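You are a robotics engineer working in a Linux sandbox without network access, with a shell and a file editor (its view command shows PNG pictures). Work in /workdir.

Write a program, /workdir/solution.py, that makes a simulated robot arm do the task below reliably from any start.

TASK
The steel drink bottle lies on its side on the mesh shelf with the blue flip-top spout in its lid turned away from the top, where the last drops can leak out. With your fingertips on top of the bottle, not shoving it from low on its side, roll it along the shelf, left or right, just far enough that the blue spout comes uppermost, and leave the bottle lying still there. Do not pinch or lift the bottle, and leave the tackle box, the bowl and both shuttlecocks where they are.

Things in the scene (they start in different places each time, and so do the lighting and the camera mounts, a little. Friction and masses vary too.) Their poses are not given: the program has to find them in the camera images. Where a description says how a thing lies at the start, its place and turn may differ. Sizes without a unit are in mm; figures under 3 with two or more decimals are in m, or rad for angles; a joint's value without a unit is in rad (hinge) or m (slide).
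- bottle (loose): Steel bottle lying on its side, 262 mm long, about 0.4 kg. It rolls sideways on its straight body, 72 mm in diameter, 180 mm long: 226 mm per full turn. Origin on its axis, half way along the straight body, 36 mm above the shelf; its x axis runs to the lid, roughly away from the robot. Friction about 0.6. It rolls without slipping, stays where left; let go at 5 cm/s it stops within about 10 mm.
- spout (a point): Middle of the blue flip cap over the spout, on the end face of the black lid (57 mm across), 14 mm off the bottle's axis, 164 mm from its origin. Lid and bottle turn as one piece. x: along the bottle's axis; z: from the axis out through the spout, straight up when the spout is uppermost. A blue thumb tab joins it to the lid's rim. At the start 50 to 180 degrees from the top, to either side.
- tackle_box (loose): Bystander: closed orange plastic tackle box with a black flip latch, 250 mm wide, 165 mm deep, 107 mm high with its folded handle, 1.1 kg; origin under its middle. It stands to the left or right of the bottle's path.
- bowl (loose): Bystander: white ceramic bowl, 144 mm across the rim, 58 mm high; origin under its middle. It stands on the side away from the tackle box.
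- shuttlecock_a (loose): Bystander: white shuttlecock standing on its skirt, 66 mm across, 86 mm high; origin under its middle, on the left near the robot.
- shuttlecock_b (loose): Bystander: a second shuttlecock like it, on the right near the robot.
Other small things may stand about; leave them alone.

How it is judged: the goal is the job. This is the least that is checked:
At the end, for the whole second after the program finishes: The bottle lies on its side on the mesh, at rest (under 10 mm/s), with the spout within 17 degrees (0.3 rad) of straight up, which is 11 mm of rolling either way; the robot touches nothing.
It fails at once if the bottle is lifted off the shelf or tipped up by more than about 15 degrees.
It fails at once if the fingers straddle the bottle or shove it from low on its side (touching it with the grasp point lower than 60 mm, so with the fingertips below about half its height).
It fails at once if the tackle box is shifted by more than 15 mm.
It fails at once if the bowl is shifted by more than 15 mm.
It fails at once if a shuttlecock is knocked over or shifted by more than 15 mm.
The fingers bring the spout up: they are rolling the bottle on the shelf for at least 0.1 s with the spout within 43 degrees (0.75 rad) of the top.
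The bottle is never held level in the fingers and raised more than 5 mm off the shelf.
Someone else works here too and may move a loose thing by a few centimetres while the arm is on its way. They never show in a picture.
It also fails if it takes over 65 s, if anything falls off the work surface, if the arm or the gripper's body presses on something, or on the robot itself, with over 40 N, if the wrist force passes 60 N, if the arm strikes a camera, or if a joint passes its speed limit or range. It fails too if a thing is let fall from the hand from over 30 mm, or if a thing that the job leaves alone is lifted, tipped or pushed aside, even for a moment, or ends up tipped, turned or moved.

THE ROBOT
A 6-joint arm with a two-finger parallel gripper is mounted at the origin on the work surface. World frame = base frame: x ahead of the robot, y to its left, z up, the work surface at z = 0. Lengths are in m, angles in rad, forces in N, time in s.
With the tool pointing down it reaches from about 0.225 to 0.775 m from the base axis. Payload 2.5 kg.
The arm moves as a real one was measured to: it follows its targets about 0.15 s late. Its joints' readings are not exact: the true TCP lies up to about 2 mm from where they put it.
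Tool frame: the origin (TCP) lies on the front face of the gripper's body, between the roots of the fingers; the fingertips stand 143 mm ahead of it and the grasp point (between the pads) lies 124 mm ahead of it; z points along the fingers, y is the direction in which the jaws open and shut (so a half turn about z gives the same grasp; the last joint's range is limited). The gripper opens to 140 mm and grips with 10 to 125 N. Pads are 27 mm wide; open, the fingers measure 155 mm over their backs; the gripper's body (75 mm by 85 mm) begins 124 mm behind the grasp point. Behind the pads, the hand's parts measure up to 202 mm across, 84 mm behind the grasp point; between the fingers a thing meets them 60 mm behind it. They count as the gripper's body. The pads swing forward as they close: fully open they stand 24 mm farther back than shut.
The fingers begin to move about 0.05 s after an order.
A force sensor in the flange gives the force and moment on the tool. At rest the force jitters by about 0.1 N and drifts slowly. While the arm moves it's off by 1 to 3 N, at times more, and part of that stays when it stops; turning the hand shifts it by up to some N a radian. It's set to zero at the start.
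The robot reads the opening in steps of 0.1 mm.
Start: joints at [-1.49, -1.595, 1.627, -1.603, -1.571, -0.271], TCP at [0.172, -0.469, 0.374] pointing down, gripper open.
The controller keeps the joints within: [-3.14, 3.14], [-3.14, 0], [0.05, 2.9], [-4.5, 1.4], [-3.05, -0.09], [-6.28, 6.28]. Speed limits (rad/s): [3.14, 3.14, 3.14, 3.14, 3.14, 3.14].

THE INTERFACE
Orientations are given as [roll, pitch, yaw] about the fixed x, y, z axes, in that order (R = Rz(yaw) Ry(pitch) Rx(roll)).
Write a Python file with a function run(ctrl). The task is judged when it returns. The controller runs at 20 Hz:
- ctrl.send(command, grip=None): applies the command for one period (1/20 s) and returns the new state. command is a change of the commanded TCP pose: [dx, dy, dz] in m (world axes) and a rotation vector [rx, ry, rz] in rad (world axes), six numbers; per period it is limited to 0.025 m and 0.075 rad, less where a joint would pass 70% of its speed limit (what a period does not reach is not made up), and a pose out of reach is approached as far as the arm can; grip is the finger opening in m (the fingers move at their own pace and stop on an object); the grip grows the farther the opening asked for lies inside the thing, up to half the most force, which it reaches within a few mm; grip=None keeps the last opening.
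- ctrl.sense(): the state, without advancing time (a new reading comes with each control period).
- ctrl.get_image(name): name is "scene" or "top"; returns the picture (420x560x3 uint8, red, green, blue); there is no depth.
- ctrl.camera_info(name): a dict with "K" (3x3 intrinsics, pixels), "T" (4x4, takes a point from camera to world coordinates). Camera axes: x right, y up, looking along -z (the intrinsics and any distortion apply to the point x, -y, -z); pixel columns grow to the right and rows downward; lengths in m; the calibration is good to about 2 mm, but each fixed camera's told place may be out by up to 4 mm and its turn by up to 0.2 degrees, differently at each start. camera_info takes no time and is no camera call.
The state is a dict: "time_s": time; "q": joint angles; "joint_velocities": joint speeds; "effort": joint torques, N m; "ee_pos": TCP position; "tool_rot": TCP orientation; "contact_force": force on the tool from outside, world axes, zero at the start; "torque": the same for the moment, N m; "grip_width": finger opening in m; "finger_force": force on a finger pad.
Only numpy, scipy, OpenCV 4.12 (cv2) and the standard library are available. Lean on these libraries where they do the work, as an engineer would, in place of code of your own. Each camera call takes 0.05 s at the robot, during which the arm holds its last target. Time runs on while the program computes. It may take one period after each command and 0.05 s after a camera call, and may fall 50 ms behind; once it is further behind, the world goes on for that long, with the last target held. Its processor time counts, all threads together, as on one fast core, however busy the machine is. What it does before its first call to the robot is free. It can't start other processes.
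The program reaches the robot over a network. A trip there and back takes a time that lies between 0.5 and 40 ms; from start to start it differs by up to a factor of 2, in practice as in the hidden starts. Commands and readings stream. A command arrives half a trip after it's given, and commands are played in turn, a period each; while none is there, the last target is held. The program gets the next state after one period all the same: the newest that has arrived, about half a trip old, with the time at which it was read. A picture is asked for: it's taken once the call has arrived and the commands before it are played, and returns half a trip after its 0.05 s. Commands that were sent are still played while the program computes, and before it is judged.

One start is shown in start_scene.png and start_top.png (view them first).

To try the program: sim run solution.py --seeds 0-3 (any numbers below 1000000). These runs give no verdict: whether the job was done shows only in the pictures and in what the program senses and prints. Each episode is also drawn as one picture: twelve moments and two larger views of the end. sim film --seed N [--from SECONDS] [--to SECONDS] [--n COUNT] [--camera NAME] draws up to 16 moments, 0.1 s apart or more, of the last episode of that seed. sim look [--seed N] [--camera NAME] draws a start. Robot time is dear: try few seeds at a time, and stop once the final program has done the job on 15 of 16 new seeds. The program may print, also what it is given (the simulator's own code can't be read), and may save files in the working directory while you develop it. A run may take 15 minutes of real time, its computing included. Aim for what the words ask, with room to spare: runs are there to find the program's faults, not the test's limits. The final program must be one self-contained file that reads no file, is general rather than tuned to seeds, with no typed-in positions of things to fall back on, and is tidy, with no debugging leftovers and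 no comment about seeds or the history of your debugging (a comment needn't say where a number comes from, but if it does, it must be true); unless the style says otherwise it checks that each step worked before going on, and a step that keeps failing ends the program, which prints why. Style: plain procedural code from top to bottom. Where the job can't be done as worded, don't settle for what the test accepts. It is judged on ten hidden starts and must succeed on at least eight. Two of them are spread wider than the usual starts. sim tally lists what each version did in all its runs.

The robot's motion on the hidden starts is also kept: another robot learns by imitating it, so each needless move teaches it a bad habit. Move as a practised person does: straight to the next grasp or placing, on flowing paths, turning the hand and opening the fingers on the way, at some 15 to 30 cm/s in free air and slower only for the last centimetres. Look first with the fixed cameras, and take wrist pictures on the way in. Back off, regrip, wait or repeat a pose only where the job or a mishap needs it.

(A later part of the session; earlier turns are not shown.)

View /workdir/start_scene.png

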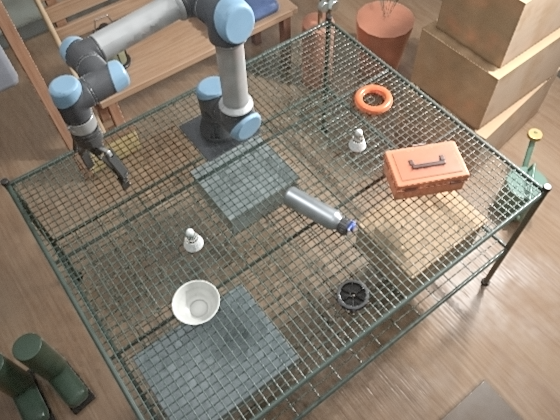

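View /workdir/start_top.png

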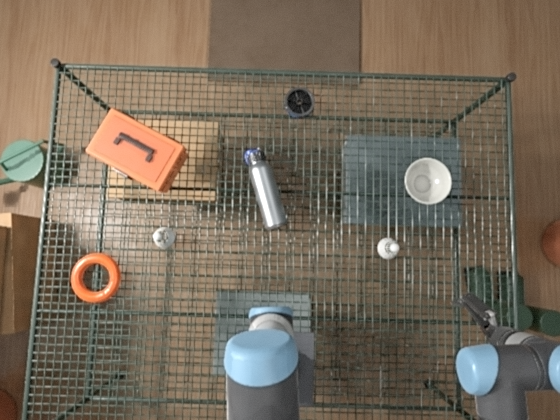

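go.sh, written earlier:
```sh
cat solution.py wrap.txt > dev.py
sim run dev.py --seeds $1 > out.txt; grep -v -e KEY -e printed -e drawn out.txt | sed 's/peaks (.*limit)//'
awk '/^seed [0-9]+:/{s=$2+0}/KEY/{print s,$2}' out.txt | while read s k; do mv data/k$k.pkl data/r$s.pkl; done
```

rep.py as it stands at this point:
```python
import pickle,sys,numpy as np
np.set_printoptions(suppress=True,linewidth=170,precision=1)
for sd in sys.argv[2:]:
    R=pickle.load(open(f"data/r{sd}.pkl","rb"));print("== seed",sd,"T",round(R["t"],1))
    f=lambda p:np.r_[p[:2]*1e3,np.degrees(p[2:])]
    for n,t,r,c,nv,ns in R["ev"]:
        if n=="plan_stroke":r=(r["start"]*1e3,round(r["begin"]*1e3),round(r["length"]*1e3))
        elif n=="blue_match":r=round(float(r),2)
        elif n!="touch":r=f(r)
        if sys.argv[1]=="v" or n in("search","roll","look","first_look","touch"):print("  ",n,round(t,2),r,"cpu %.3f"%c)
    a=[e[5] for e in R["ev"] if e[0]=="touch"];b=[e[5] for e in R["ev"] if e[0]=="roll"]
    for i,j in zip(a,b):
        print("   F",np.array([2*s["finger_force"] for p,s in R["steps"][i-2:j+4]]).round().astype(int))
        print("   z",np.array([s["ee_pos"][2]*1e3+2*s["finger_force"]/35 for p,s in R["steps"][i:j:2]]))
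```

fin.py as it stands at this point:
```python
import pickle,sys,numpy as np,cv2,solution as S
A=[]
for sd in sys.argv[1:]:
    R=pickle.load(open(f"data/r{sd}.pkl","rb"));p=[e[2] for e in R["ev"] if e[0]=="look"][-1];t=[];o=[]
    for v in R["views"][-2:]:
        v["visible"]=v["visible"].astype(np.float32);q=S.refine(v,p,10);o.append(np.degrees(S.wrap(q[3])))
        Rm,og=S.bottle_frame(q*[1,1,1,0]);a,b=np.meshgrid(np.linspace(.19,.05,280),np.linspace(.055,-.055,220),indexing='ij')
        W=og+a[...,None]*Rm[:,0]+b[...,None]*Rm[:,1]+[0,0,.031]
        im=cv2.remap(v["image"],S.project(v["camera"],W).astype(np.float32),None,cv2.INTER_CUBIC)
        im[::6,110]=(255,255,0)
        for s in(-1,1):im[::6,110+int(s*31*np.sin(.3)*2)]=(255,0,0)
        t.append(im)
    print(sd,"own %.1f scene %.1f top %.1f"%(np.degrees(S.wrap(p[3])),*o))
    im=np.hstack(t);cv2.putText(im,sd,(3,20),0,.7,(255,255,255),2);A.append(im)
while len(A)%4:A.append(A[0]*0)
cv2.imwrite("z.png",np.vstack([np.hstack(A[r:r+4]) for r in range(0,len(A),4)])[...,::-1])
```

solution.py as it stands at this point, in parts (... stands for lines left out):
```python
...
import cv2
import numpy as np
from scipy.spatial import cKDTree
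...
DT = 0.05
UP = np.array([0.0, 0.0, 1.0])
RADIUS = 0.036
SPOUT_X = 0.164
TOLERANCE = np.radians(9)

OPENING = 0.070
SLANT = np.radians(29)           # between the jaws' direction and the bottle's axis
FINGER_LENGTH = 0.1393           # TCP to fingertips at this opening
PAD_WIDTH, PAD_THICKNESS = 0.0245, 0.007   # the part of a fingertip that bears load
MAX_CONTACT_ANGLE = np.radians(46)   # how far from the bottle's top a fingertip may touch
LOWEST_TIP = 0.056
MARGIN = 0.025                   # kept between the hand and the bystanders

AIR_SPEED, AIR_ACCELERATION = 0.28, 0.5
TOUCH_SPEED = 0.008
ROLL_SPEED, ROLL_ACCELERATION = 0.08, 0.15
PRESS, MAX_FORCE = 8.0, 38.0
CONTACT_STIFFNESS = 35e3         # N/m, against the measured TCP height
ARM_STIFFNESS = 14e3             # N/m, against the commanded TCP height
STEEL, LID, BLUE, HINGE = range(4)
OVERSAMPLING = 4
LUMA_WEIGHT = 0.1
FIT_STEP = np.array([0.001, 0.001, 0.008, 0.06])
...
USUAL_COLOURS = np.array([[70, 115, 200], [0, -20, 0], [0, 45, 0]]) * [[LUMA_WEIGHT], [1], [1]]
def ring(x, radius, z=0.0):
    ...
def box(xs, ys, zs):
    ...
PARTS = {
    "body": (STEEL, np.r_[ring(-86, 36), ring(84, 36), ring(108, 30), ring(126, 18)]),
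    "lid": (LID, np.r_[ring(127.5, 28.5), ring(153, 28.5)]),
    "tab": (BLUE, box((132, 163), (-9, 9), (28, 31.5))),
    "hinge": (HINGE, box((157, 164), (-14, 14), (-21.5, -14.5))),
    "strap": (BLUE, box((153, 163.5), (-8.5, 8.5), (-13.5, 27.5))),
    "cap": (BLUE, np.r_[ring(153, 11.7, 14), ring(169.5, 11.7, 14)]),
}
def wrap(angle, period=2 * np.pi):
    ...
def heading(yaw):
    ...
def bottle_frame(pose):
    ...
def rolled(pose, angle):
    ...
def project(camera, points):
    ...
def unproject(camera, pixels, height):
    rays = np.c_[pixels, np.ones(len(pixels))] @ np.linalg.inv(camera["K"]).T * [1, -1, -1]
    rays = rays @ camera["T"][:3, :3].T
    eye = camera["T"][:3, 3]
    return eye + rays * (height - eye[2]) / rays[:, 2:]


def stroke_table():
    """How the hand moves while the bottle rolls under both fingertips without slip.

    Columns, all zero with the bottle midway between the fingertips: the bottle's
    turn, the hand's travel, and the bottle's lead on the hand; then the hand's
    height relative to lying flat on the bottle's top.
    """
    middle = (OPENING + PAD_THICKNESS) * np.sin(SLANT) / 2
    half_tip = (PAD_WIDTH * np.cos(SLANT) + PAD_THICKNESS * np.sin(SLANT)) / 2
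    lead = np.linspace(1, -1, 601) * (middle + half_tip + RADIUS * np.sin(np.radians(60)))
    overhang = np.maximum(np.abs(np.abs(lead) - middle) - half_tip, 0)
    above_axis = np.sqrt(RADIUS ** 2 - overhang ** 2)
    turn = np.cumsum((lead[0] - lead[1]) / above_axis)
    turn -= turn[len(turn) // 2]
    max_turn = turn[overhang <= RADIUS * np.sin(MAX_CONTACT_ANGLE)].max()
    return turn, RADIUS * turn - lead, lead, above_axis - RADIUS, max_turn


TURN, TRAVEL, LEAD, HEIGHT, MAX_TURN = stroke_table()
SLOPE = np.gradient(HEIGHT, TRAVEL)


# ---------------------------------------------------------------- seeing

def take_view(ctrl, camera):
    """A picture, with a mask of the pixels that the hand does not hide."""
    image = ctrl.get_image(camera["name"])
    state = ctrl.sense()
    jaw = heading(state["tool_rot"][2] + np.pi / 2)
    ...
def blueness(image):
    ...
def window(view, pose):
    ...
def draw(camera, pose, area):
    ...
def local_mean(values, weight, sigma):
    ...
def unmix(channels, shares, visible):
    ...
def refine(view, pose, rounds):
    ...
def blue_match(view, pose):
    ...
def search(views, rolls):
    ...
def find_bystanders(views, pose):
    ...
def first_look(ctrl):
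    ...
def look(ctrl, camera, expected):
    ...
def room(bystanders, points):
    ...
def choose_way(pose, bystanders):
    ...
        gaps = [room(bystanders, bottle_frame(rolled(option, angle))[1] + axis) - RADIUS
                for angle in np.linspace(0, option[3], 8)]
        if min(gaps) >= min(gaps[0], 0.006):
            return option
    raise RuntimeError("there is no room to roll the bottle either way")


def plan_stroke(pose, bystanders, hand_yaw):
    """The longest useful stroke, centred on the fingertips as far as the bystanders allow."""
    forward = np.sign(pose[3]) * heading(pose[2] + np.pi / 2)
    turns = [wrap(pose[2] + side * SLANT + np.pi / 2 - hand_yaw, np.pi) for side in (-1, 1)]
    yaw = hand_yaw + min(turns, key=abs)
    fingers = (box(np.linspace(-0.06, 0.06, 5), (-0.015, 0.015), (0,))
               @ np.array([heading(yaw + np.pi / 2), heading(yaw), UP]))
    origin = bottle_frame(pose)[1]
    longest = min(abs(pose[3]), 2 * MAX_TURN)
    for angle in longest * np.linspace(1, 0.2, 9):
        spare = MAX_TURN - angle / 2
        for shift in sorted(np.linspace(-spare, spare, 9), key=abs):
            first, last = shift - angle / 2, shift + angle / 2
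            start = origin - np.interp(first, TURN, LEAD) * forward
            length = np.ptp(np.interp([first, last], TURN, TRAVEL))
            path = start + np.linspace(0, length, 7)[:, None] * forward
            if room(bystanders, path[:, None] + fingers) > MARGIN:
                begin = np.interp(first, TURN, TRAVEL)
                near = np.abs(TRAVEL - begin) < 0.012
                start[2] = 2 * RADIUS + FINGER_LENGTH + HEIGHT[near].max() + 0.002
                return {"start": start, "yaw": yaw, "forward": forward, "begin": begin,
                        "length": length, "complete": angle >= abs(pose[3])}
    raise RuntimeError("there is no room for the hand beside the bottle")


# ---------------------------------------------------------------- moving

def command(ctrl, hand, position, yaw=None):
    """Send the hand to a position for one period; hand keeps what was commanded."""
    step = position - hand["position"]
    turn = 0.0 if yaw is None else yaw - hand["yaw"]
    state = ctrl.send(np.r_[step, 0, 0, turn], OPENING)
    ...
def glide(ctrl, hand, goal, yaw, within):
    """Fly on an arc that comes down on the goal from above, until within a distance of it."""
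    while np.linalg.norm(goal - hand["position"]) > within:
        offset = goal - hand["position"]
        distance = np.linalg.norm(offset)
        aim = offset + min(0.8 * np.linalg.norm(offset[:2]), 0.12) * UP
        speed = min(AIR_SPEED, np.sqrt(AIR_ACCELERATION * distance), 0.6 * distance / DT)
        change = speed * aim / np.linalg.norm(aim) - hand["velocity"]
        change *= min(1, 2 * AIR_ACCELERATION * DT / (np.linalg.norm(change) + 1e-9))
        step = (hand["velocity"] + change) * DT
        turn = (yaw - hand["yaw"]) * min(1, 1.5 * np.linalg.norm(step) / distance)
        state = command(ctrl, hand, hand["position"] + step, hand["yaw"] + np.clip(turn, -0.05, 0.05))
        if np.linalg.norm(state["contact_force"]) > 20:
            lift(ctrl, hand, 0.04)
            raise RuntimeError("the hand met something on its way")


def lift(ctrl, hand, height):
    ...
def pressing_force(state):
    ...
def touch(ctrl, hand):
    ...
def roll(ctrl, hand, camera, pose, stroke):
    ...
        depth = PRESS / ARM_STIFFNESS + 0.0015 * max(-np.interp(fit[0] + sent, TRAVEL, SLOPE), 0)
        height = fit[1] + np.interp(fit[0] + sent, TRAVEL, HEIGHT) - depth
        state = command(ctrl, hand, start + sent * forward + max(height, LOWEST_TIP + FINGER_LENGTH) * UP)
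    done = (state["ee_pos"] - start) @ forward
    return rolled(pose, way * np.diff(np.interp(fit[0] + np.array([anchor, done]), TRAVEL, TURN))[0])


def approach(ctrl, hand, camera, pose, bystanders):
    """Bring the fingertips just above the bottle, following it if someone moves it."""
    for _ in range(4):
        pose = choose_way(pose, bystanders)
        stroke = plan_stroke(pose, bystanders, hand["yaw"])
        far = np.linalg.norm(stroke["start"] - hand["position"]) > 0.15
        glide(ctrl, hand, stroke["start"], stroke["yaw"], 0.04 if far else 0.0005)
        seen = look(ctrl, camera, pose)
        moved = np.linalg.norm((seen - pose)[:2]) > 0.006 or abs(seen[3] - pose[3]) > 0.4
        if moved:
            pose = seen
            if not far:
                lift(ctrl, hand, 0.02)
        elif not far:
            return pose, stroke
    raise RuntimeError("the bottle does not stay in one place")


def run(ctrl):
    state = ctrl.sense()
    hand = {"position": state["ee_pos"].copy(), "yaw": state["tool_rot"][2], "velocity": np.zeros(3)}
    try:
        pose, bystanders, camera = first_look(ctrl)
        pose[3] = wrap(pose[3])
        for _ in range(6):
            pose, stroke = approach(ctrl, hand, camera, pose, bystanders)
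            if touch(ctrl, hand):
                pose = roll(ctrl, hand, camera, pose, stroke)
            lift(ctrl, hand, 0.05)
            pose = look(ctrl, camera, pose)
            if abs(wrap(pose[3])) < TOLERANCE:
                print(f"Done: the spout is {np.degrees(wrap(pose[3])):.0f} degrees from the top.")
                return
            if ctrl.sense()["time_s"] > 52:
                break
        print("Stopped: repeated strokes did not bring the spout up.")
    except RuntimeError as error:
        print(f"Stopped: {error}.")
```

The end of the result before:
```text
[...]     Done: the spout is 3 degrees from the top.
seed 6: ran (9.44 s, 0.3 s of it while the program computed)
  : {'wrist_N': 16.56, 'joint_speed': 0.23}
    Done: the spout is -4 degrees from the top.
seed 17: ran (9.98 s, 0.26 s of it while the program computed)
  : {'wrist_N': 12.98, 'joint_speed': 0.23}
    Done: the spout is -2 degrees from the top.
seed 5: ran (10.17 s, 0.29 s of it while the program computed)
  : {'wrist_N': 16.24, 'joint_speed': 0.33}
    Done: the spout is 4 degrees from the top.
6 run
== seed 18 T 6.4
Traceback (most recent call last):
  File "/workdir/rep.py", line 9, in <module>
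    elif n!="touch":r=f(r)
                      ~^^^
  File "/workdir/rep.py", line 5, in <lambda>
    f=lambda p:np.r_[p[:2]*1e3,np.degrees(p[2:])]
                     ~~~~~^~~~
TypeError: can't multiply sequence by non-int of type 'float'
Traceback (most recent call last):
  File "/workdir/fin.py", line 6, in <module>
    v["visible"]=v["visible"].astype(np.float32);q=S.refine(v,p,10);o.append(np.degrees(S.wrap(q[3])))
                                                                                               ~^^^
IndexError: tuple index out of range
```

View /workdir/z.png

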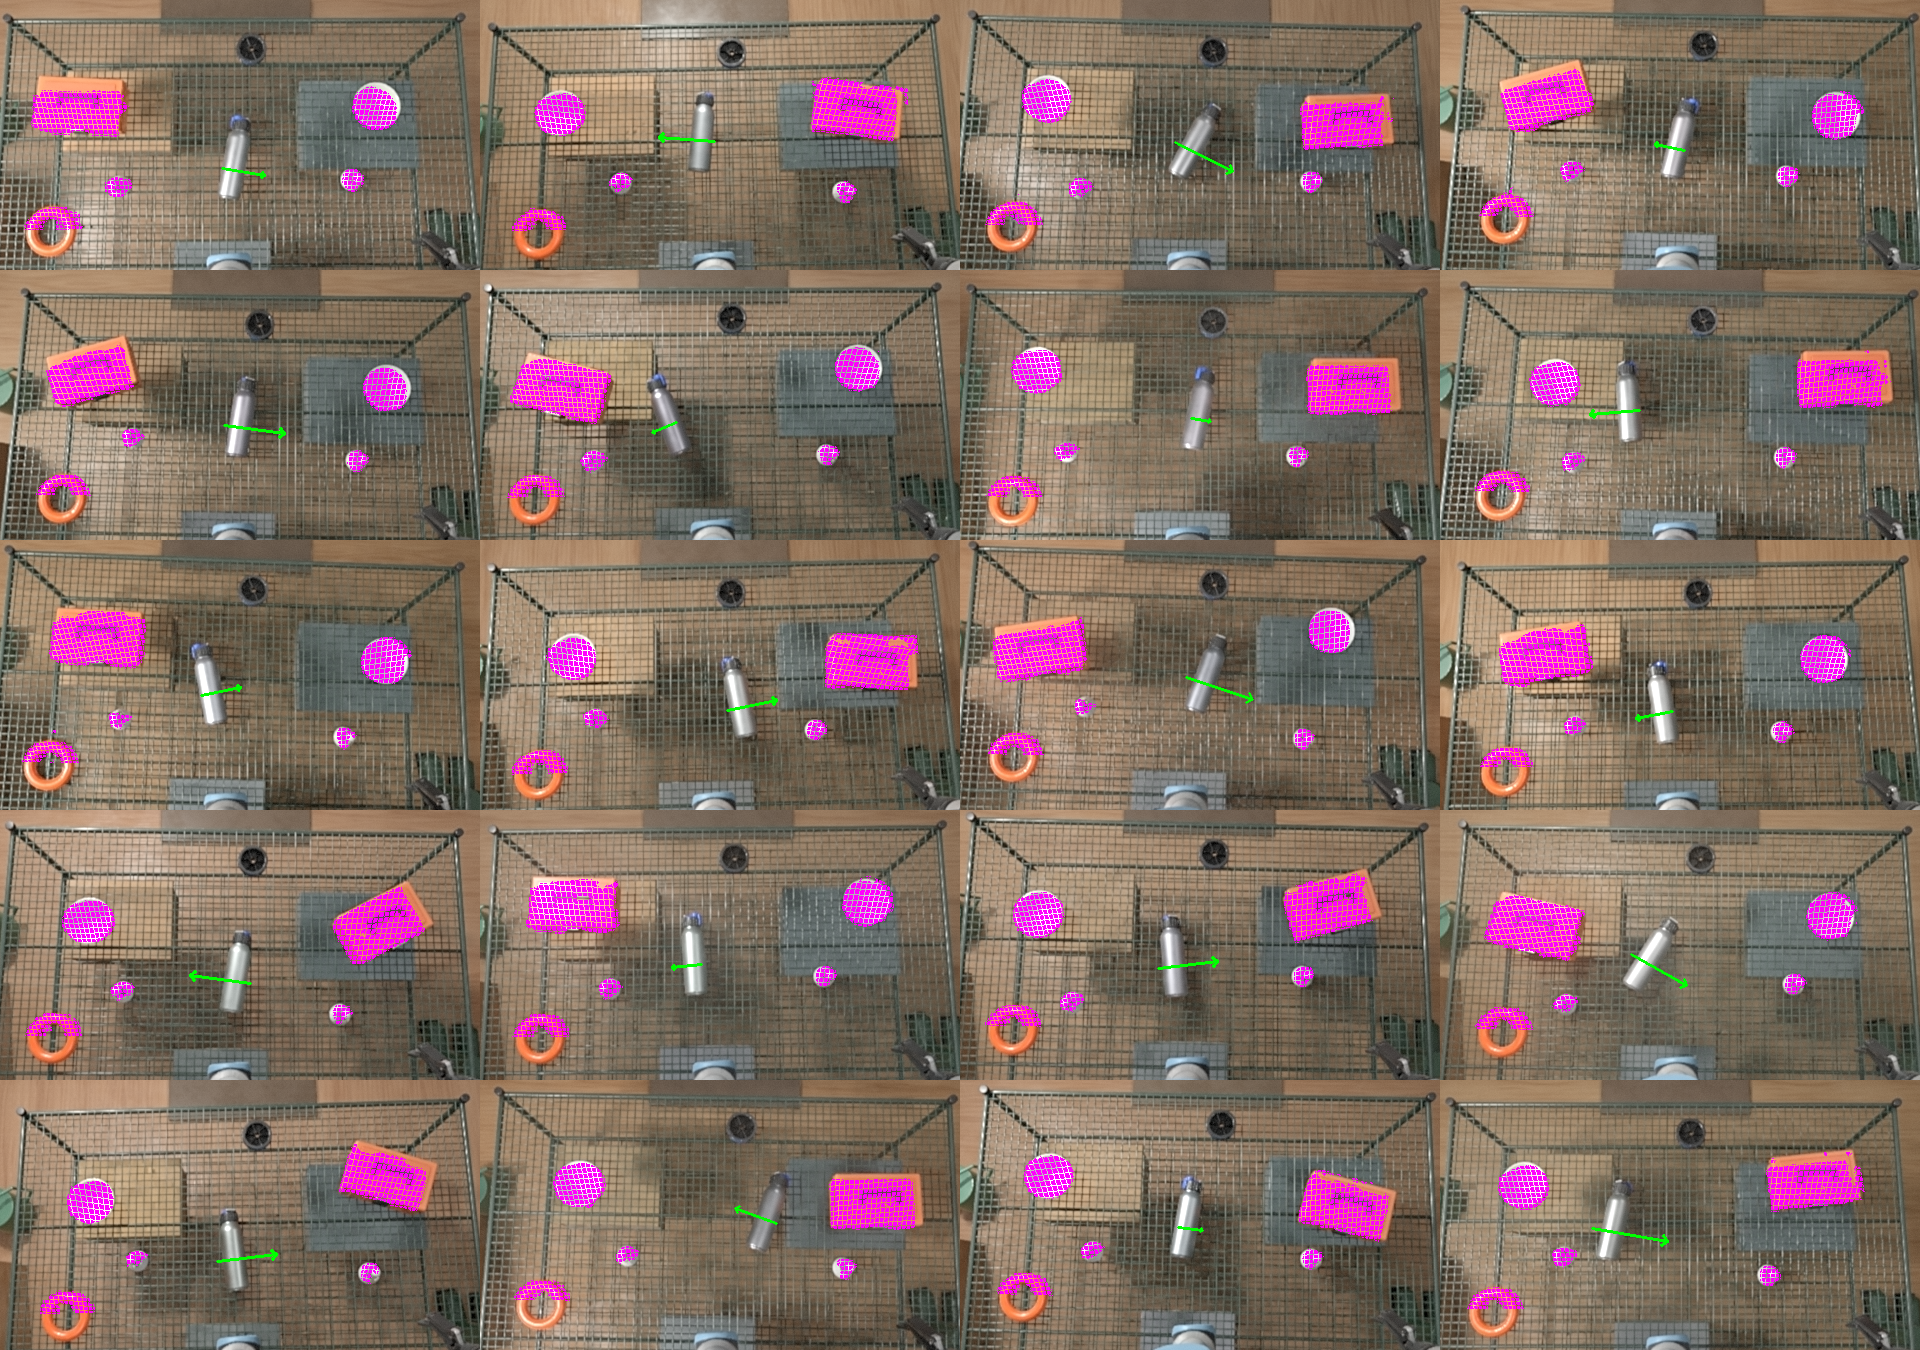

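```bash
cd /workdir; export OMP_NUM_THREADS=1; sed -i 's/q=S.refine(v,p,10)/q=S.refine(v,p,10)[0]/' fin.py
python3 - <<'E'
s=open('rep.py').read()
s=s.replace('        elif n!="touch"','        elif n=="refine":r=f(r[0])\n        elif n!="touch"').replace('if sys.argv[1]=="v" or n in("search","roll","look","first_look","touch")','if n in("roll","look","first_look","touch","plan_stroke") or (n=="refine" and any(e[0]=="touch" for e in R["ev"][:k]))').replace('for n,t,r,c,nv,ns in R["ev"]','for k,(n,t,r,c,nv,ns) in enumerate(R["ev"])').replace("linewidth=170","linewidth=400")
open('rep.py','w').write(s)
E
python3 rep.py v 18 19 7 6 17 5 ; python3 fin.py 18 19 7 6 17 5
```

View /workdir/z.png

```text
== seed 18 T 6.4
   first_look 0.41 [483.6  53.8  -6.6 -59.6] cpu 0.339
   plan_stroke 0.41 (array([485.7,  72.4, 213.3]), -37, 75) cpu 0.001
   look 3.19 [514.8  71.8  -7.8 -59.3] cpu 0.177
   plan_stroke 3.19 (array([517.3,  90.2, 213.3]), -37, 74) cpu 0.000
   look 3.9 [515.1  72.6  -8.1 -56.7] cpu 0.041
   touch 4.35 True cpu 0.006
   refine 4.96 [514.6  65.3  -7.5 -44.3] cpu 0.035
   refine 5.42 [511.7  49.7  -6.4 -14.7] cpu 0.034
   roll 5.87 [510.6  40.7  -6.4  -0.3] cpu 0.103
   refine 6.38 [509.   41.7  -7.1  -1. ] cpu 0.038
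   look 6.38 [509.   41.7  -7.1  -1. ] cpu 0.046
   F [ 0  4 11 12  9  8  7  7  7  7  7  7  7  7  7  8  9  8  5  1  1  4  5  6  7  7  7  7  7  7  7  2  0  0]
   z [211.6 211.6 211.6 211.6 211.6 211.5 211.5 211.4 211.1 210.9 211.3 211.3 211.3 211.3]
== seed 19 T 13.0
   first_look 0.43 [503.4 195.3 -10.1 122.6] cpu 0.334
   plan_stroke 0.43 (array([513.3, 251.3, 206.7]), -117, 234) cpu 0.002
   look 3.7 [ 503.4  195.4  -10.8 -235.2] cpu 0.040
   plan_stroke 3.7 (array([513.3, 251.3, 206.7]), -117, 234) cpu 0.001
   look 4.27 [ 503.8  195.8  -11.  -240.2] cpu 0.038
   touch 5.67 True cpu 0.019
   roll 9.22 [482.4  77.3 -10.1 -46.8] cpu 0.056
   refine 9.73 [482.1  76.4  -8.9 -31.9] cpu 0.030
   look 9.73 [482.1  76.4  -8.9 -31.9] cpu 0.035
   plan_stroke 9.73 (array([483.6,  86.3, 213.3]), -20, 40) cpu 0.001
   refine 10.64 [482.2  77.5  -9.5 -32.9] cpu 0.032
   look 10.64 [482.2  77.5  -9.5 -32.9] cpu 0.038
   touch 11.09 True cpu 0.006
   refine 11.16 [482.4  78.2  -9.8 -33. ] cpu 0.032
   refine 11.82 [480.2  69.4 -10.  -23.3] cpu 0.031
   roll 12.47 [477.7  55.2 -10.   -0.3] cpu 0.094
   refine 12.99 [476.2  52.7  -8.9   4.7] cpu 0.032
   look 12.99 [476.2  52.7  -8.9   4.7] cpu 0.037
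   F [ 0  1  1  2  2  2  2  2  2  2  2  3  3  3  6  7  8  8  9  9 10 11 11 12 12 12 11  9  8  7  6  6  5  5  5  5  5  5  4  3  2  4  5  7  7  7  7  7  6  6  6  6  6  6  6  5  4  4  3  3  4  5  6  7  7  7  8  9  9  9  9  5  5  5  4  1  0]
   z [196.7 196.5 197.  198.1 199.7 201.8 204.2 206.4 208.2 209.6 210.6 211.3 211.5 211.5 211.5 211.5 211.4 211.4 211.2 210.8 211.  211.2 211.2 211.2 211.2 211.2 211.2 211.  210.5 209.6 208.1 206.4 204.7 203.3 202.4 201.6]
   F [ 0  5 18 15 11  9  8  7  7  7  7  8  7  5  1  2  4  6  9 11 12 12 11 11 10 10 10  9  3  0  0]
   z [211.5 211.5 211.4 211.4 211.3 211.1 210.7 210.9 211.1 211.2 211.3 211.3 211.3]
== seed 7 T 7.8
   first_look 0.42 [518.9 169.    6.7 119.5] cpu 0.353
   plan_stroke 0.42 (array([523.3, 131.8, 213.3]), -75, 150) cpu 0.001
   look 3.33 [518.1 168.7   6.5 128.5] cpu 0.042
   plan_stroke 3.33 (array([523.3, 131.8, 213.3]), -75, 150) cpu 0.001
   look 3.84 [518.2 169.1   6.3 128.1] cpu 0.038
   touch 4.44 True cpu 0.008
   refine 6.01 [512.7 215.9   5.7  56.4] cpu 0.035
   refine 6.67 [509.2 239.1   6.   19.8] cpu 0.035
   roll 7.28 [507.9 251.4   6.    0.1] cpu 0.123
   refine 7.79 [508.1 249.9   7.8   2.9] cpu 0.036
   look 7.79 [508.1 249.9   7.8   2.9] cpu 0.042
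   F [0 3 6 7 6 6 6 6 7 7 8 8 9 9 9 9 8 7 7 6 6 6 6 5 5 4 3 3 2 6 8 9 9 9 8 6 6 5 5 5 5 4 4 4 3 2 2 3 3 3 4 4 4 5 5 5 5 3 0 0]
   z [210.1 210.1 210.3 210.6 210.9 211.2 211.4 211.4 211.4 211.4 211.4 211.4 211.3 210.9 211.2 211.6 211.7 211.7 211.7 211.7 211.7 211.4 211.1 210.6 209.9 209.4 209.1]
== seed 6 T 5.9
   first_look 0.42 [507.   -6.7  -8.6 -45.7] cpu 0.339
   plan_stroke 0.42 (array([509.2,   7.4, 213.3]), -29, 57) cpu 0.001
   look 2.94 [507.1  -6.2  -9.1 -45.5] cpu 0.043
   plan_stroke 2.94 (array([509.2,   7.4, 213.3]), -29, 57) cpu 0.001
   look 3.46 [507.2  -5.3  -9.4 -45.2] cpu 0.050
   touch 3.91 True cpu 0.006
   refine 3.98 [507.3  -4.9  -9.6 -45.3] cpu 0.034
   refine 4.83 [503.6 -19.4  -9.6 -19.3] cpu 0.034
   roll 5.38 [501.6 -31.1  -9.6  -0.4] cpu 0.102
   refine 5.9 [500.4 -32.4  -9.4  -3.8] cpu 0.033
   look 5.9 [500.4 -32.4  -9.4  -3.8] cpu 0.039
   F [ 0  1 15 15 11  9  8  8  8  8  7  7  5  4  3  2  3  6 12 13 14 14 13 13 12 11 11 11  8  9  3  0  0]
   z [211.6 211.5 211.5 211.5 211.4 211.3 210.9 210.6 211.2 211.3 211.4 211.5 211.5 211.4]
== seed 17 T 6.5
   first_look 0.38 [ 521.2 -126.8  -19.1  105.6] cpu 0.346
   plan_stroke 0.38 (array([ 510.4, -158.2,  213.3]), -66, 133) cpu 0.001
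   look 2.44 [ 520.9 -126.1  -18.9  108.6] cpu 0.038
   plan_stroke 2.44 (array([ 510.4, -158.2,  213.3]), -66, 133) cpu 0.001
   look 3.01 [ 521.2 -125.   -19.3  109.6] cpu 0.035
   touch 3.46 True cpu 0.006
   refine 4.83 [530.4 -91.6 -18.9  46.6] cpu 0.032
   refine 5.34 [536.2 -72.9 -19.   21.7] cpu 0.030
   roll 5.94 [540.6 -60.2 -19.    0.3] cpu 0.109
   refine 6.46 [541.  -59.4 -18.8  -1.8] cpu 0.032
   look 6.46 [541.  -59.4 -18.8  -1.8] cpu 0.038
   F [ 0  3  6  8  7  7  7  7  8  8  9  9  9  8  8  8  9  9  9  9  9  7  6  5  4  5  8 10 12 12 11 11 10 10 10 10 10 10 10  8  7  6  5  5  5  5  5  6  7  7  4  0  0]
   z [211.1 211.1 211.2 211.3 211.4 211.4 211.4 211.5 211.5 211.5 211.4 211.  211.1 211.6 211.6 211.6 211.7 211.7 211.7 211.6 211.4 211.1 210.8 210.6]
== seed 5 T 6.6
   first_look 0.41 [477.2 137.8  20.5  63.7] cpu 0.329
   plan_stroke 0.41 (array([484.2, 119.1, 213.3]), -40, 80) cpu 0.001
   look 3.23 [477.  139.8  19.2  62.4] cpu 0.041
   plan_stroke 3.23 (array([484.2, 119.1, 213.3]), -40, 80) cpu 0.001
   look 3.73 [477.  139.4  19.4  62.9] cpu 0.039
   touch 4.23 True cpu 0.006
   refine 4.95 [472.5 147.4  19.6  45.9] cpu 0.034
   refine 5.47 [464.3 165.3  20.2  23.3] cpu 0.032
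   roll 6.12 [459.3 178.9  20.2   0.3] cpu 0.103
   refine 6.62 [459.8 178.1  21.9   4.1] cpu 0.034
   look 6.62 [459.8 178.1  21.9   4.1] cpu 0.039
   F [ 0  9 15 17 12  9  8  7  7  7  8  8  8  8  8  7  7  6  4  1  2  4  6  8  9  9  9  8  8  7  7  7  7  7  7  7  7  7  3  0  0]
   z [211.5 211.5 211.4 211.4 211.4 211.4 211.4 211.2 210.9 210.8 211.1 211.3 211.3 211.4 211.4 211.4 211.4 211.4]
18 own -1.0 scene -1.0 top -3.5
19 own 4.7 scene 4.5 top 1.6
7 own 2.9 scene 2.2 top -0.7
6 own -3.8 scene -3.3 top -6.6
17 own -1.8 scene -0.4 top -2.3
5 own 4.1 scene 5.6 top -5.4
```

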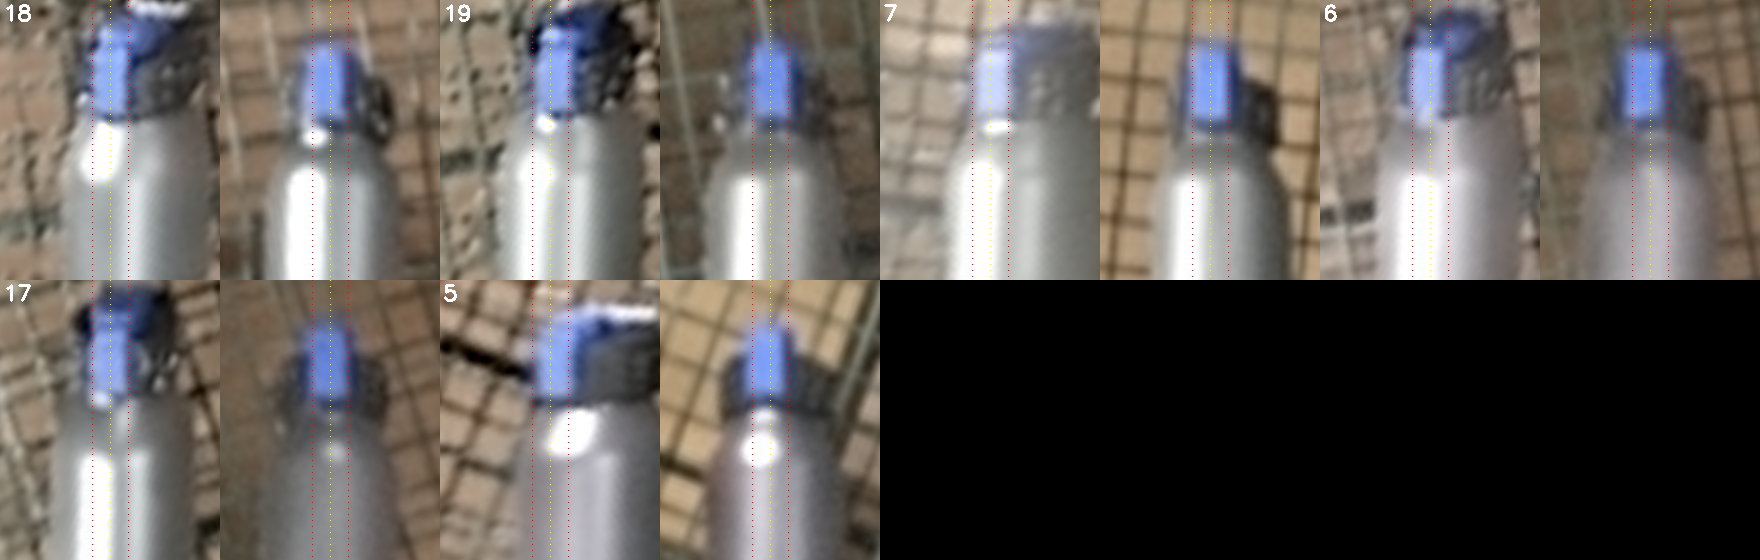

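```bash
cd /workdir; export OMP_NUM_THREADS=1; python3 - <<'E'
s=open('solution.py').read()
def rep(a,b,n=1):
    global s
    assert s.count(a)==n,a
    s=s.replace(a,b)
rep('''SLANT = np.radians(29)           # between the jaws' direction and the bottle's axis
''','')
rep("MAX_CONTACT_ANGLE = np.radians(46)   # how far from the bottle's top a fingertip may touch","MAX_CONTACT_ANGLE = np.radians(40)   # how far from the bottle's top a fingertip may touch\nLONGEST_STROKE = np.radians(188)")
a=s.index("def stroke_table");b=s.index("# ---------------------------------------------------------------- seeing")
s=s[:a]+'''def stroke_table(slant):
    """How the hand moves while the bottle rolls under both fingertips without slip.

    slant is the angle between the jaws' direction and the bottle's axis. The bottle's
    turn, the hand's travel and the bottle's lead on the hand count from where the bottle
    is midway between the fingertips, the hand's height from where it lies flat on top.
    """
    middle = (OPENING + PAD_THICKNESS) * np.sin(slant) / 2
    half_tip = (PAD_WIDTH * np.cos(slant) + PAD_THICKNESS * np.sin(slant)) / 2
    lead = np.linspace(1, -1, 601) * (middle + half_tip + RADIUS * np.sin(np.radians(60)))
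    overhang = np.maximum(np.abs(np.abs(lead) - middle) - half_tip, 0)
    above_axis = np.sqrt(RADIUS ** 2 - overhang ** 2)
    turn = np.cumsum((lead[0] - lead[1]) / above_axis)
    turn -= turn[len(turn) // 2]
    travel, height = RADIUS * turn - lead, above_axis - RADIUS
    return {"turn": turn, "travel": travel, "lead": lead, "height": height,
            "slope": np.gradient(height, travel),
            "max_turn": turn[overhang <= RADIUS * np.sin(MAX_CONTACT_ANGLE)].max()}


def at_travel(table, column, travel):
    return np.interp(travel, table["travel"], table[column])


def at_turn(table, column, turn):
    return np.interp(turn, table["turn"], table[column])


'''+s[b:]
a=s.index("def plan_stroke");b=s.index("# ---------------------------------------------------------------- moving")
s=s[:a]+'''def plan_stroke(pose, bystanders, hand_yaw):
    """The next stroke, as long and as well centred on the fingertips as the bystanders allow."""
    needed = abs(pose[3])
    wanted = needed if needed <= LONGEST_STROKE else needed / 2
    slant = np.radians(np.interp(np.degrees(wanted), [90, 180], [26, 37]))
    table = stroke_table(slant)
    turns = [wrap(pose[2] + side * slant + np.pi / 2 - hand_yaw, np.pi) for side in (-1, 1)]
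    yaw = hand_yaw + min(turns, key=abs)
    fingers = (box(np.linspace(-0.06, 0.06, 5), (-0.015, 0.015), (0,))
               @ np.array([heading(yaw + np.pi / 2), heading(yaw), UP]))
    forward = np.sign(pose[3]) * heading(pose[2] + np.pi / 2)
    for angle in wanted * np.linspace(1, 0.2, 9):
        spare = table["max_turn"] - angle / 2
        for shift in sorted(np.linspace(-spare, spare, 9), key=abs):
            begin, end = at_turn(table, "travel", [shift - angle / 2, shift + angle / 2])
            start = bottle_frame(pose)[1] - at_travel(table, "lead", begin) * forward
            path = start + np.linspace(0, end - begin, 7)[:, None] * forward
            if room(bystanders, path[:, None] + fingers) > MARGIN:
                highest = at_travel(table, "height", begin + np.linspace(-0.012, 0.012, 5)).max()
                start[2] = 2 * RADIUS + FINGER_LENGTH + highest + 0.002
                return {"table": table, "start": start, "yaw": yaw, "forward": forward,
                        "begin": begin, "length": end - begin, "last": angle >= needed}
    raise RuntimeError("there is no room for the hand beside the bottle")


'''+s[b:]
a=s.index("def roll(");b=s.index("def approach")
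s=s[:a]+'''def follow_surface(table, estimate, covariance, done, surface):
    """Kalman update of where in the table the stroke began and how high the bottle's top is."""
    sensitivity = np.array([at_travel(table, "slope", estimate[0] + done), 1])
    surprise = surface - estimate[1] - at_travel(table, "height", estimate[0] + done)
    covariance = covariance + np.diag([0.0003, 0.0001]) ** 2
    gain = covariance @ sensitivity / (sensitivity @ covariance @ sensitivity + 0.0001 ** 2)
    return estimate + gain * surprise, covariance - np.outer(gain, sensitivity @ covariance)


def roll(ctrl, hand, camera, pose, stroke):
    """Carry the bottle along under a light, steady press; returns its expected pose.

    Pictures taken as the spout nears the top correct the stroke's length.
    The stroke ends early if the fingertips lose the bottle or press too hard.
    """
    table, start, forward = stroke["table"], stroke["start"] * [1, 1, 0], stroke["forward"]
    way = np.sign(pose[3])
    estimate = np.array([stroke["begin"], 2 * RADIUS + FINGER_LENGTH])
    covariance = np.diag([0.006, 0.0012]) ** 2
    checks = [angle for angle in np.radians([50, 22]) if stroke["last"] and angle < abs(pose[3]) - 0.2]
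    length, sent, speed = stroke["length"], 0.0, 0.0
    seen_at, resting, unloaded = 0.0, 0, 0
    state = ctrl.sense()
    while True:
        done, force = (state["ee_pos"] - start) @ forward, pressing_force(state)
        surface = state["ee_pos"][2] + force / CONTACT_STIFFNESS
        estimate, covariance = follow_surface(table, estimate, covariance, done, surface)
        begin, top = estimate
        then, now = at_travel(table, "turn", [begin + seen_at, begin + done])
        expected = rolled(pose, way * (now - then))
        unloaded = 0 if force > 0.2 else unloaded + 1
        if resting >= 4 or unloaded >= 10 or np.linalg.norm(state["contact_force"]) > MAX_FORCE:
            return expected

        if checks and way * expected[3] < checks[0]:
            checks.pop(0)
            view = take_view(ctrl, camera)
            done = (ctrl.sense()["ee_pos"] - start) @ forward - PICTURE_AGE * speed
            seen = refine(view, expected, 4)[0]
            if blue_match(view, seen) > 0.7:
                pose, seen_at = seen, done
                final_turn = at_travel(table, "turn", begin + done) + way * seen[3]
                length = at_turn(table, "travel", final_turn) - begin

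        limit = at_turn(table, "travel", table["max_turn"] + 0.15) - begin
        remaining = max(min(length, limit) - sent, 0)
        speed = min(ROLL_SPEED, speed + ROLL_ACCELERATION * DT,
                    np.sqrt(2 * ROLL_ACCELERATION * remaining), remaining / DT)
        sent += speed * DT
        resting += remaining < 1e-4
        # Past the bottle's top only a pad's corner bears, which gives way more.
        depth = PRESS / ARM_STIFFNESS + 0.0015 * max(-at_travel(table, "slope", begin + sent), 0)
        height = max(top + at_travel(table, "height", begin + sent) - depth, LOWEST_TIP + FINGER_LENGTH)
        state = command(ctrl, hand, start + sent * forward + height * UP)


'''+s[b:]
rep("DT = 0.05\n","DT = 0.05\nPICTURE_AGE = 0.04               # of a picture, against the state read after it\n")
rep("lift(ctrl, hand, 0.05)","lift(ctrl, hand, 0.04)")
open('solution.py','w').write(s)
E
python3 -c "
import solution as S,numpy as np
for a in(26,30,37):print(np.degrees(2*S.stroke_table(np.radians(a))['max_turn']))"
bash go.sh 20-25,10,15;  python3 rep.py v 20 21 22 23 24 25 10 15 |grep -v "   z"; python3 fin.py 20 21 22 23 24 25 10 15
```

View /workdir/z.png

```text
173.60212544915998
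180.3236741182409
191.75065578203348
seed 20: ran (11.8 s, 0.43 s of it while the program computed)
  : {'wrist_N': 15.18, 'joint_speed': 0.33}; upsets: ['bottle was moved 26 mm at 2.2 s']
    Done: the spout is 2 degrees from the top.
seed 21: ran (11.65 s, 0.3 s of it while the program computed)
  : {'wrist_N': 14.26, 'joint_speed': 0.23}
    Done: the spout is 3 degrees from the top.
seed 22: ran (11.6 s, 0.34 s of it while the program computed)
  : {'wrist_N': 13.65, 'joint_speed': 0.27}
    Done: the spout is 1 degrees from the top.
seed 23: ran (11.17 s, 0.4 s of it while the program computed)
  : {'wrist_N': 13.48, 'joint_speed': 0.25}; upsets: ['bottle was moved 27 mm at 1.7 s']
    Done: the spout is -0 degrees from the top.
seed 24: ran (12.08 s, 0.49 s of it while the program computed)
  : {'wrist_N': 15.9, 'joint_speed': 0.25}; upsets: ['bottle was moved 35 mm at 2.2 s']
    Done: the spout is -5 degrees from the top.
seed 25: ran (4.76 s, 0.85 s of it while the program computed)
  : {'wrist_N': 3.05, 'joint_speed': 0.69}
    Stopped: the bottle was not found in the pictures.
seed 10: ran (11.93 s, 0.3 s of it while the program computed)
  : {'wrist_N': 9.55, 'joint_speed': 0.26}
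    Done: the spout is -0 degrees from the top.
seed 15: ran (11.89 s, 0.23 s of it while the program computed)
  : {'wrist_N': 14.82, 'joint_speed': 0.3}
    Done: the spout is -0 degrees from the top.
8 run
== seed 20 T 8.3
   first_look 0.44 [457.6  96.   -7.1 154.3] cpu 0.337
   plan_stroke 0.44 (array([451.6,  48.4, 212.3]), -96, 193) cpu 0.002
   look 3.08 [436.2 113.2  -7.1 153.1] cpu 0.168
   plan_stroke 3.08 (array([430.3,  65.9, 212.3]), -96, 191) cpu 0.001
   look 3.73 [436.  113.1  -7.2 153.8] cpu 0.038
   touch 4.53 True cpu 0.011
   refine 6.65 [443.9 181.2  -7.9  50.3] cpu 0.033
   refine 7.22 [445.5 199.1  -6.8  19. ] cpu 0.033
   roll 7.77 [446.9 211.   -6.8  -0. ] cpu 0.127
   refine 8.28 [447.4 211.9  -6.1   2.5] cpu 0.032
   look 8.28 [447.4 211.9  -6.1   2.5] cpu 0.038
   F [ 0  1  2  3  3  4  4  4  5  5  5  6  6  7  8  9 10 11 11 11 11 10 10  9  9  9  9  8  7  6  5  4  3  3  7 11 12 13 14 14 14 12 11  9 10  9  8  8  8  7  6  5  5  4  5  6  7  8  8  9 10 10 10 10  8  6  1  0]
== seed 21 T 8.1
   first_look 0.42 [ 542.5   40.6  -17.7 -139.4] cpu 0.337
   plan_stroke 0.42 (array([555.8,  82.1, 213. ]), -87, 175) cpu 0.001
   look 3.23 [ 542.    42.1  -18.9 -139.8] cpu 0.041
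   plan_stroke 3.23 (array([555.8,  82.1, 213. ]), -87, 175) cpu 0.001
   look 3.78 [ 542.3   42.8  -19.2 -138.8] cpu 0.039
   touch 4.53 True cpu 0.010
   refine 6.39 [523.6 -12.3 -17.4 -50.9] cpu 0.032
   refine 6.96 [516.4 -33.6 -17.2 -23.1] cpu 0.031
   roll 7.61 [512.2 -47.4 -17.2  -0.1] cpu 0.119
   refine 8.12 [510.5 -48.2 -16.8   2.7] cpu 0.037
   look 8.12 [510.5 -48.2 -16.8   2.7] cpu 0.043
   F [ 0  1  2  4  4  4  4  5  5  6  7  7  8  9 10 11 13 13 13 11 10  9  9  9  9  9  9  8  7  5  5  4  2  3  5  7  9 10 11 10 10  9  8  8  8  8  8  8  6  5  5  5  6  6  6  7  7  8  8  9  9  9  7  1  0]
== seed 22 T 8.1
   first_look 0.46 [525.4 -36.7   3.4 168.4] cpu 0.370
   plan_stroke 0.46 (array([528.5, -88.6, 211.3]), -105, 210) cpu 0.002
   look 2.73 [524.6 -34.5   2.8 175. ] cpu 0.043
   plan_stroke 2.73 (array([528.5, -88.6, 211.3]), -105, 210) cpu 0.001
   look 3.29 [524.7 -34.3   2.7 172.9] cpu 0.051
   touch 4.14 True cpu 0.012
   refine 6.46 [519.1  43.9   0.9  46.3] cpu 0.041
   refine 6.97 [518.1  57.1   4.   21.3] cpu 0.037
   roll 7.57 [517.2  70.5   4.    0. ] cpu 0.142
   refine 8.07 [517.1  72.7   3.8   0.6] cpu 0.036
   look 8.07 [517.1  72.7   3.8   0.6] cpu 0.041
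   F [ 0  1  3  4  3  4  4  4  4  4  5  5  5  6  7  7  8  9 10 11 11 10  9  8  8  7  7  7  7  6  5  4  4  3  3  2  6  9 10 11 12 13 13 12 10  9  9  8  8  8  8  7  6  5  5  5  5  6  7  8  9 11 12  9  9  4  5  5  5  5  1  0]
== seed 23 T 7.6
   first_look 0.38 [ 470.6  -47.3  -21.6 -140.5] cpu 0.303
   plan_stroke 0.38 (array([486.7,  -6.5, 212.9]), -88, 176) cpu 0.001
   look 2.94 [ 491.5  -29.4  -22.3 -136.9] cpu 0.152
   plan_stroke 2.94 (array([507.7,  10.2, 213. ]), -86, 172) cpu 0.001
   look 3.6 [ 491.6  -29.2  -22.4 -136.7] cpu 0.036
   touch 4.2 True cpu 0.008
   refine 6.07 [467.6 -82.8 -20.2 -42.4] cpu 0.029
   refine 6.48 [461.3 -94.7 -20.7 -23. ] cpu 0.029
   roll 7.13 [ 456.2 -108.2  -20.7   -0.1] cpu 0.111
   refine 7.64 [ 456.  -109.   -21.6   -0.3] cpu 0.029
   look 7.64 [ 456.  -109.   -21.6   -0.3] cpu 0.035
   F [ 0  1  3  5  4  5  5  6  7  8  9 10 11 12 13 13 11 10  9  8  8  8  8  8  8  7  6  4  4  3  2  4  6  7  8  9  9  9  8  7  7  7  7  7  7  5  4  4  4  4  4  4  5  5  6  6  7  7  7  5  0  0]
== seed 24 T 8.6
   first_look 0.42 [ 497.6   70.3   16.1 -160. ] cpu 0.344
   plan_stroke 0.42 (array([483.9, 118. , 211.9]), -100, 200) cpu 0.001
   look 3.37 [ 467.2   56.5   16.  -163.6] cpu 0.188
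   plan_stroke 3.42 (array([453.3, 105.1, 211.7]), -102, 204) cpu 0.001
   look 4.08 [ 466.7   57.6   15.3 -162.7] cpu 0.044
   touch 4.88 True cpu 0.011
   refine 7.13 [485.9 -14.   16.4 -35.6] cpu 0.036
   refine 7.44 [488.  -25.1  17.5 -21.8] cpu 0.035
   roll 8.04 [492.1 -38.1  17.5  -0.1] cpu 0.133
   refine 8.56 [490.5 -37.1  16.   -5.1] cpu 0.034
   look 8.56 [490.5 -37.1  16.   -5.1] cpu 0.040
   F [ 0  1  2  3  3  3  4  4  5  5  6  7  7  8 10 11 12 13 14 14 14 13 12 11 11 10 11 10  9  8  6  4  4  3  2  1  4  6  8 10 11 12 12 11 11 10 10  9  9  9  8  6  5  4  4  4  4  5  5  5  6  6  7  7  5  0  0]
== seed 25 T 1.2
== seed 10 T 8.4
   first_look 0.42 [ 502.9  -27.9  -17.6 -173.1] cpu 0.320
   plan_stroke 0.42 (array([519. ,  22.8, 210.9]), -108, 215) cpu 0.002
   look 2.98 [ 502.8  -27.1  -18.2 -172.6] cpu 0.040
   plan_stroke 2.98 (array([519. ,  22.8, 210.9]), -108, 215) cpu 0.001
   look 3.53 [ 502.8  -26.5  -18.7 -169.4] cpu 0.040
   touch 4.48 True cpu 0.013
   refine 6.89 [ 478.  -105.1  -16.1  -40.9] cpu 0.031
   refine 7.3 [ 473.7 -119.6  -16.4  -21.6] cpu 0.031
   roll 7.9 [ 469.9 -132.6  -16.4    0. ] cpu 0.125
   refine 8.41 [ 466.6 -131.7  -16.9   -0.2] cpu 0.033
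   look 8.41 [ 466.6 -131.7  -16.9   -0.2] cpu 0.039
   F [0 1 2 2 2 3 3 3 3 6 6 7 7 7 7 7 7 8 8 9 9 9 8 7 7 6 6 6 6 6 5 4 3 3 2 2 1 2 5 6 6 7 8 8 8 8 7 7 6 6 6 6 6 5 4 3 2 2 2 3 4 5 6 6 7 7 8 8 8 6 1 0]
== seed 15 T 8.4
   first_look 0.36 [ 479.1  116.5  -29.4 -155.5] cpu 0.283
   plan_stroke 0.36 (array([502.8, 158.6, 212.2]), -97, 194) cpu 0.001
   look 3.32 [ 478.6  117.1  -30.  -154.5] cpu 0.033
   plan_stroke 3.32 (array([502.8, 158.6, 212.2]), -97, 194) cpu 0.001
   look 3.83 [ 478.8  117.2  -30.1 -154.2] cpu 0.032
   touch 4.63 True cpu 0.011
   refine 6.74 [445.4  58.4 -29.1 -53.3] cpu 0.025
   refine 7.36 [434.3  39.4 -28.7 -16.5] cpu 0.044
   roll 7.86 [429.4  30.4 -28.7  -0.2] cpu 0.133
   refine 8.37 [427.3  30.2 -29.3  -0.5] cpu 0.027
   look 8.37 [427.3  30.2 -29.3  -0.5] cpu 0.032
   F [ 0  1  2  3  3  3  4  4  4  4  5  5  6  7  8  9 11 12 13 13 12 10  9  9  9  9  9  9  8  7  5  5  4  3  1  4  6  7  9 11 12 12 12 10 10 10 10 10 10 10  9  7  6  6  6  6  7  8  9 10 11 12 12 13 13 10  2  0]
20 own 2.5 scene 2.6 top -2.6
21 own 2.7 scene 2.9 top -0.9
22 own 0.6 scene 2.2 top -1.8
23 own -0.3 scene -0.6 top 0.7
24 own -5.1 scene -3.1 top -4.7
Traceback (most recent call last):
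  File "/workdir/fin.py", line 4, in <module>
    R=pickle.load(open(f"data/r{sd}.pkl","rb"));p=[e[2] for e in R["ev"] if e[0]=="look"][-1];t=[];o=[]
                                                  ~~~~~~~~~~~~~~~~~~~~~~~~~~~~~~~~~~~~~~~^^^^
IndexError: list index out of range
```

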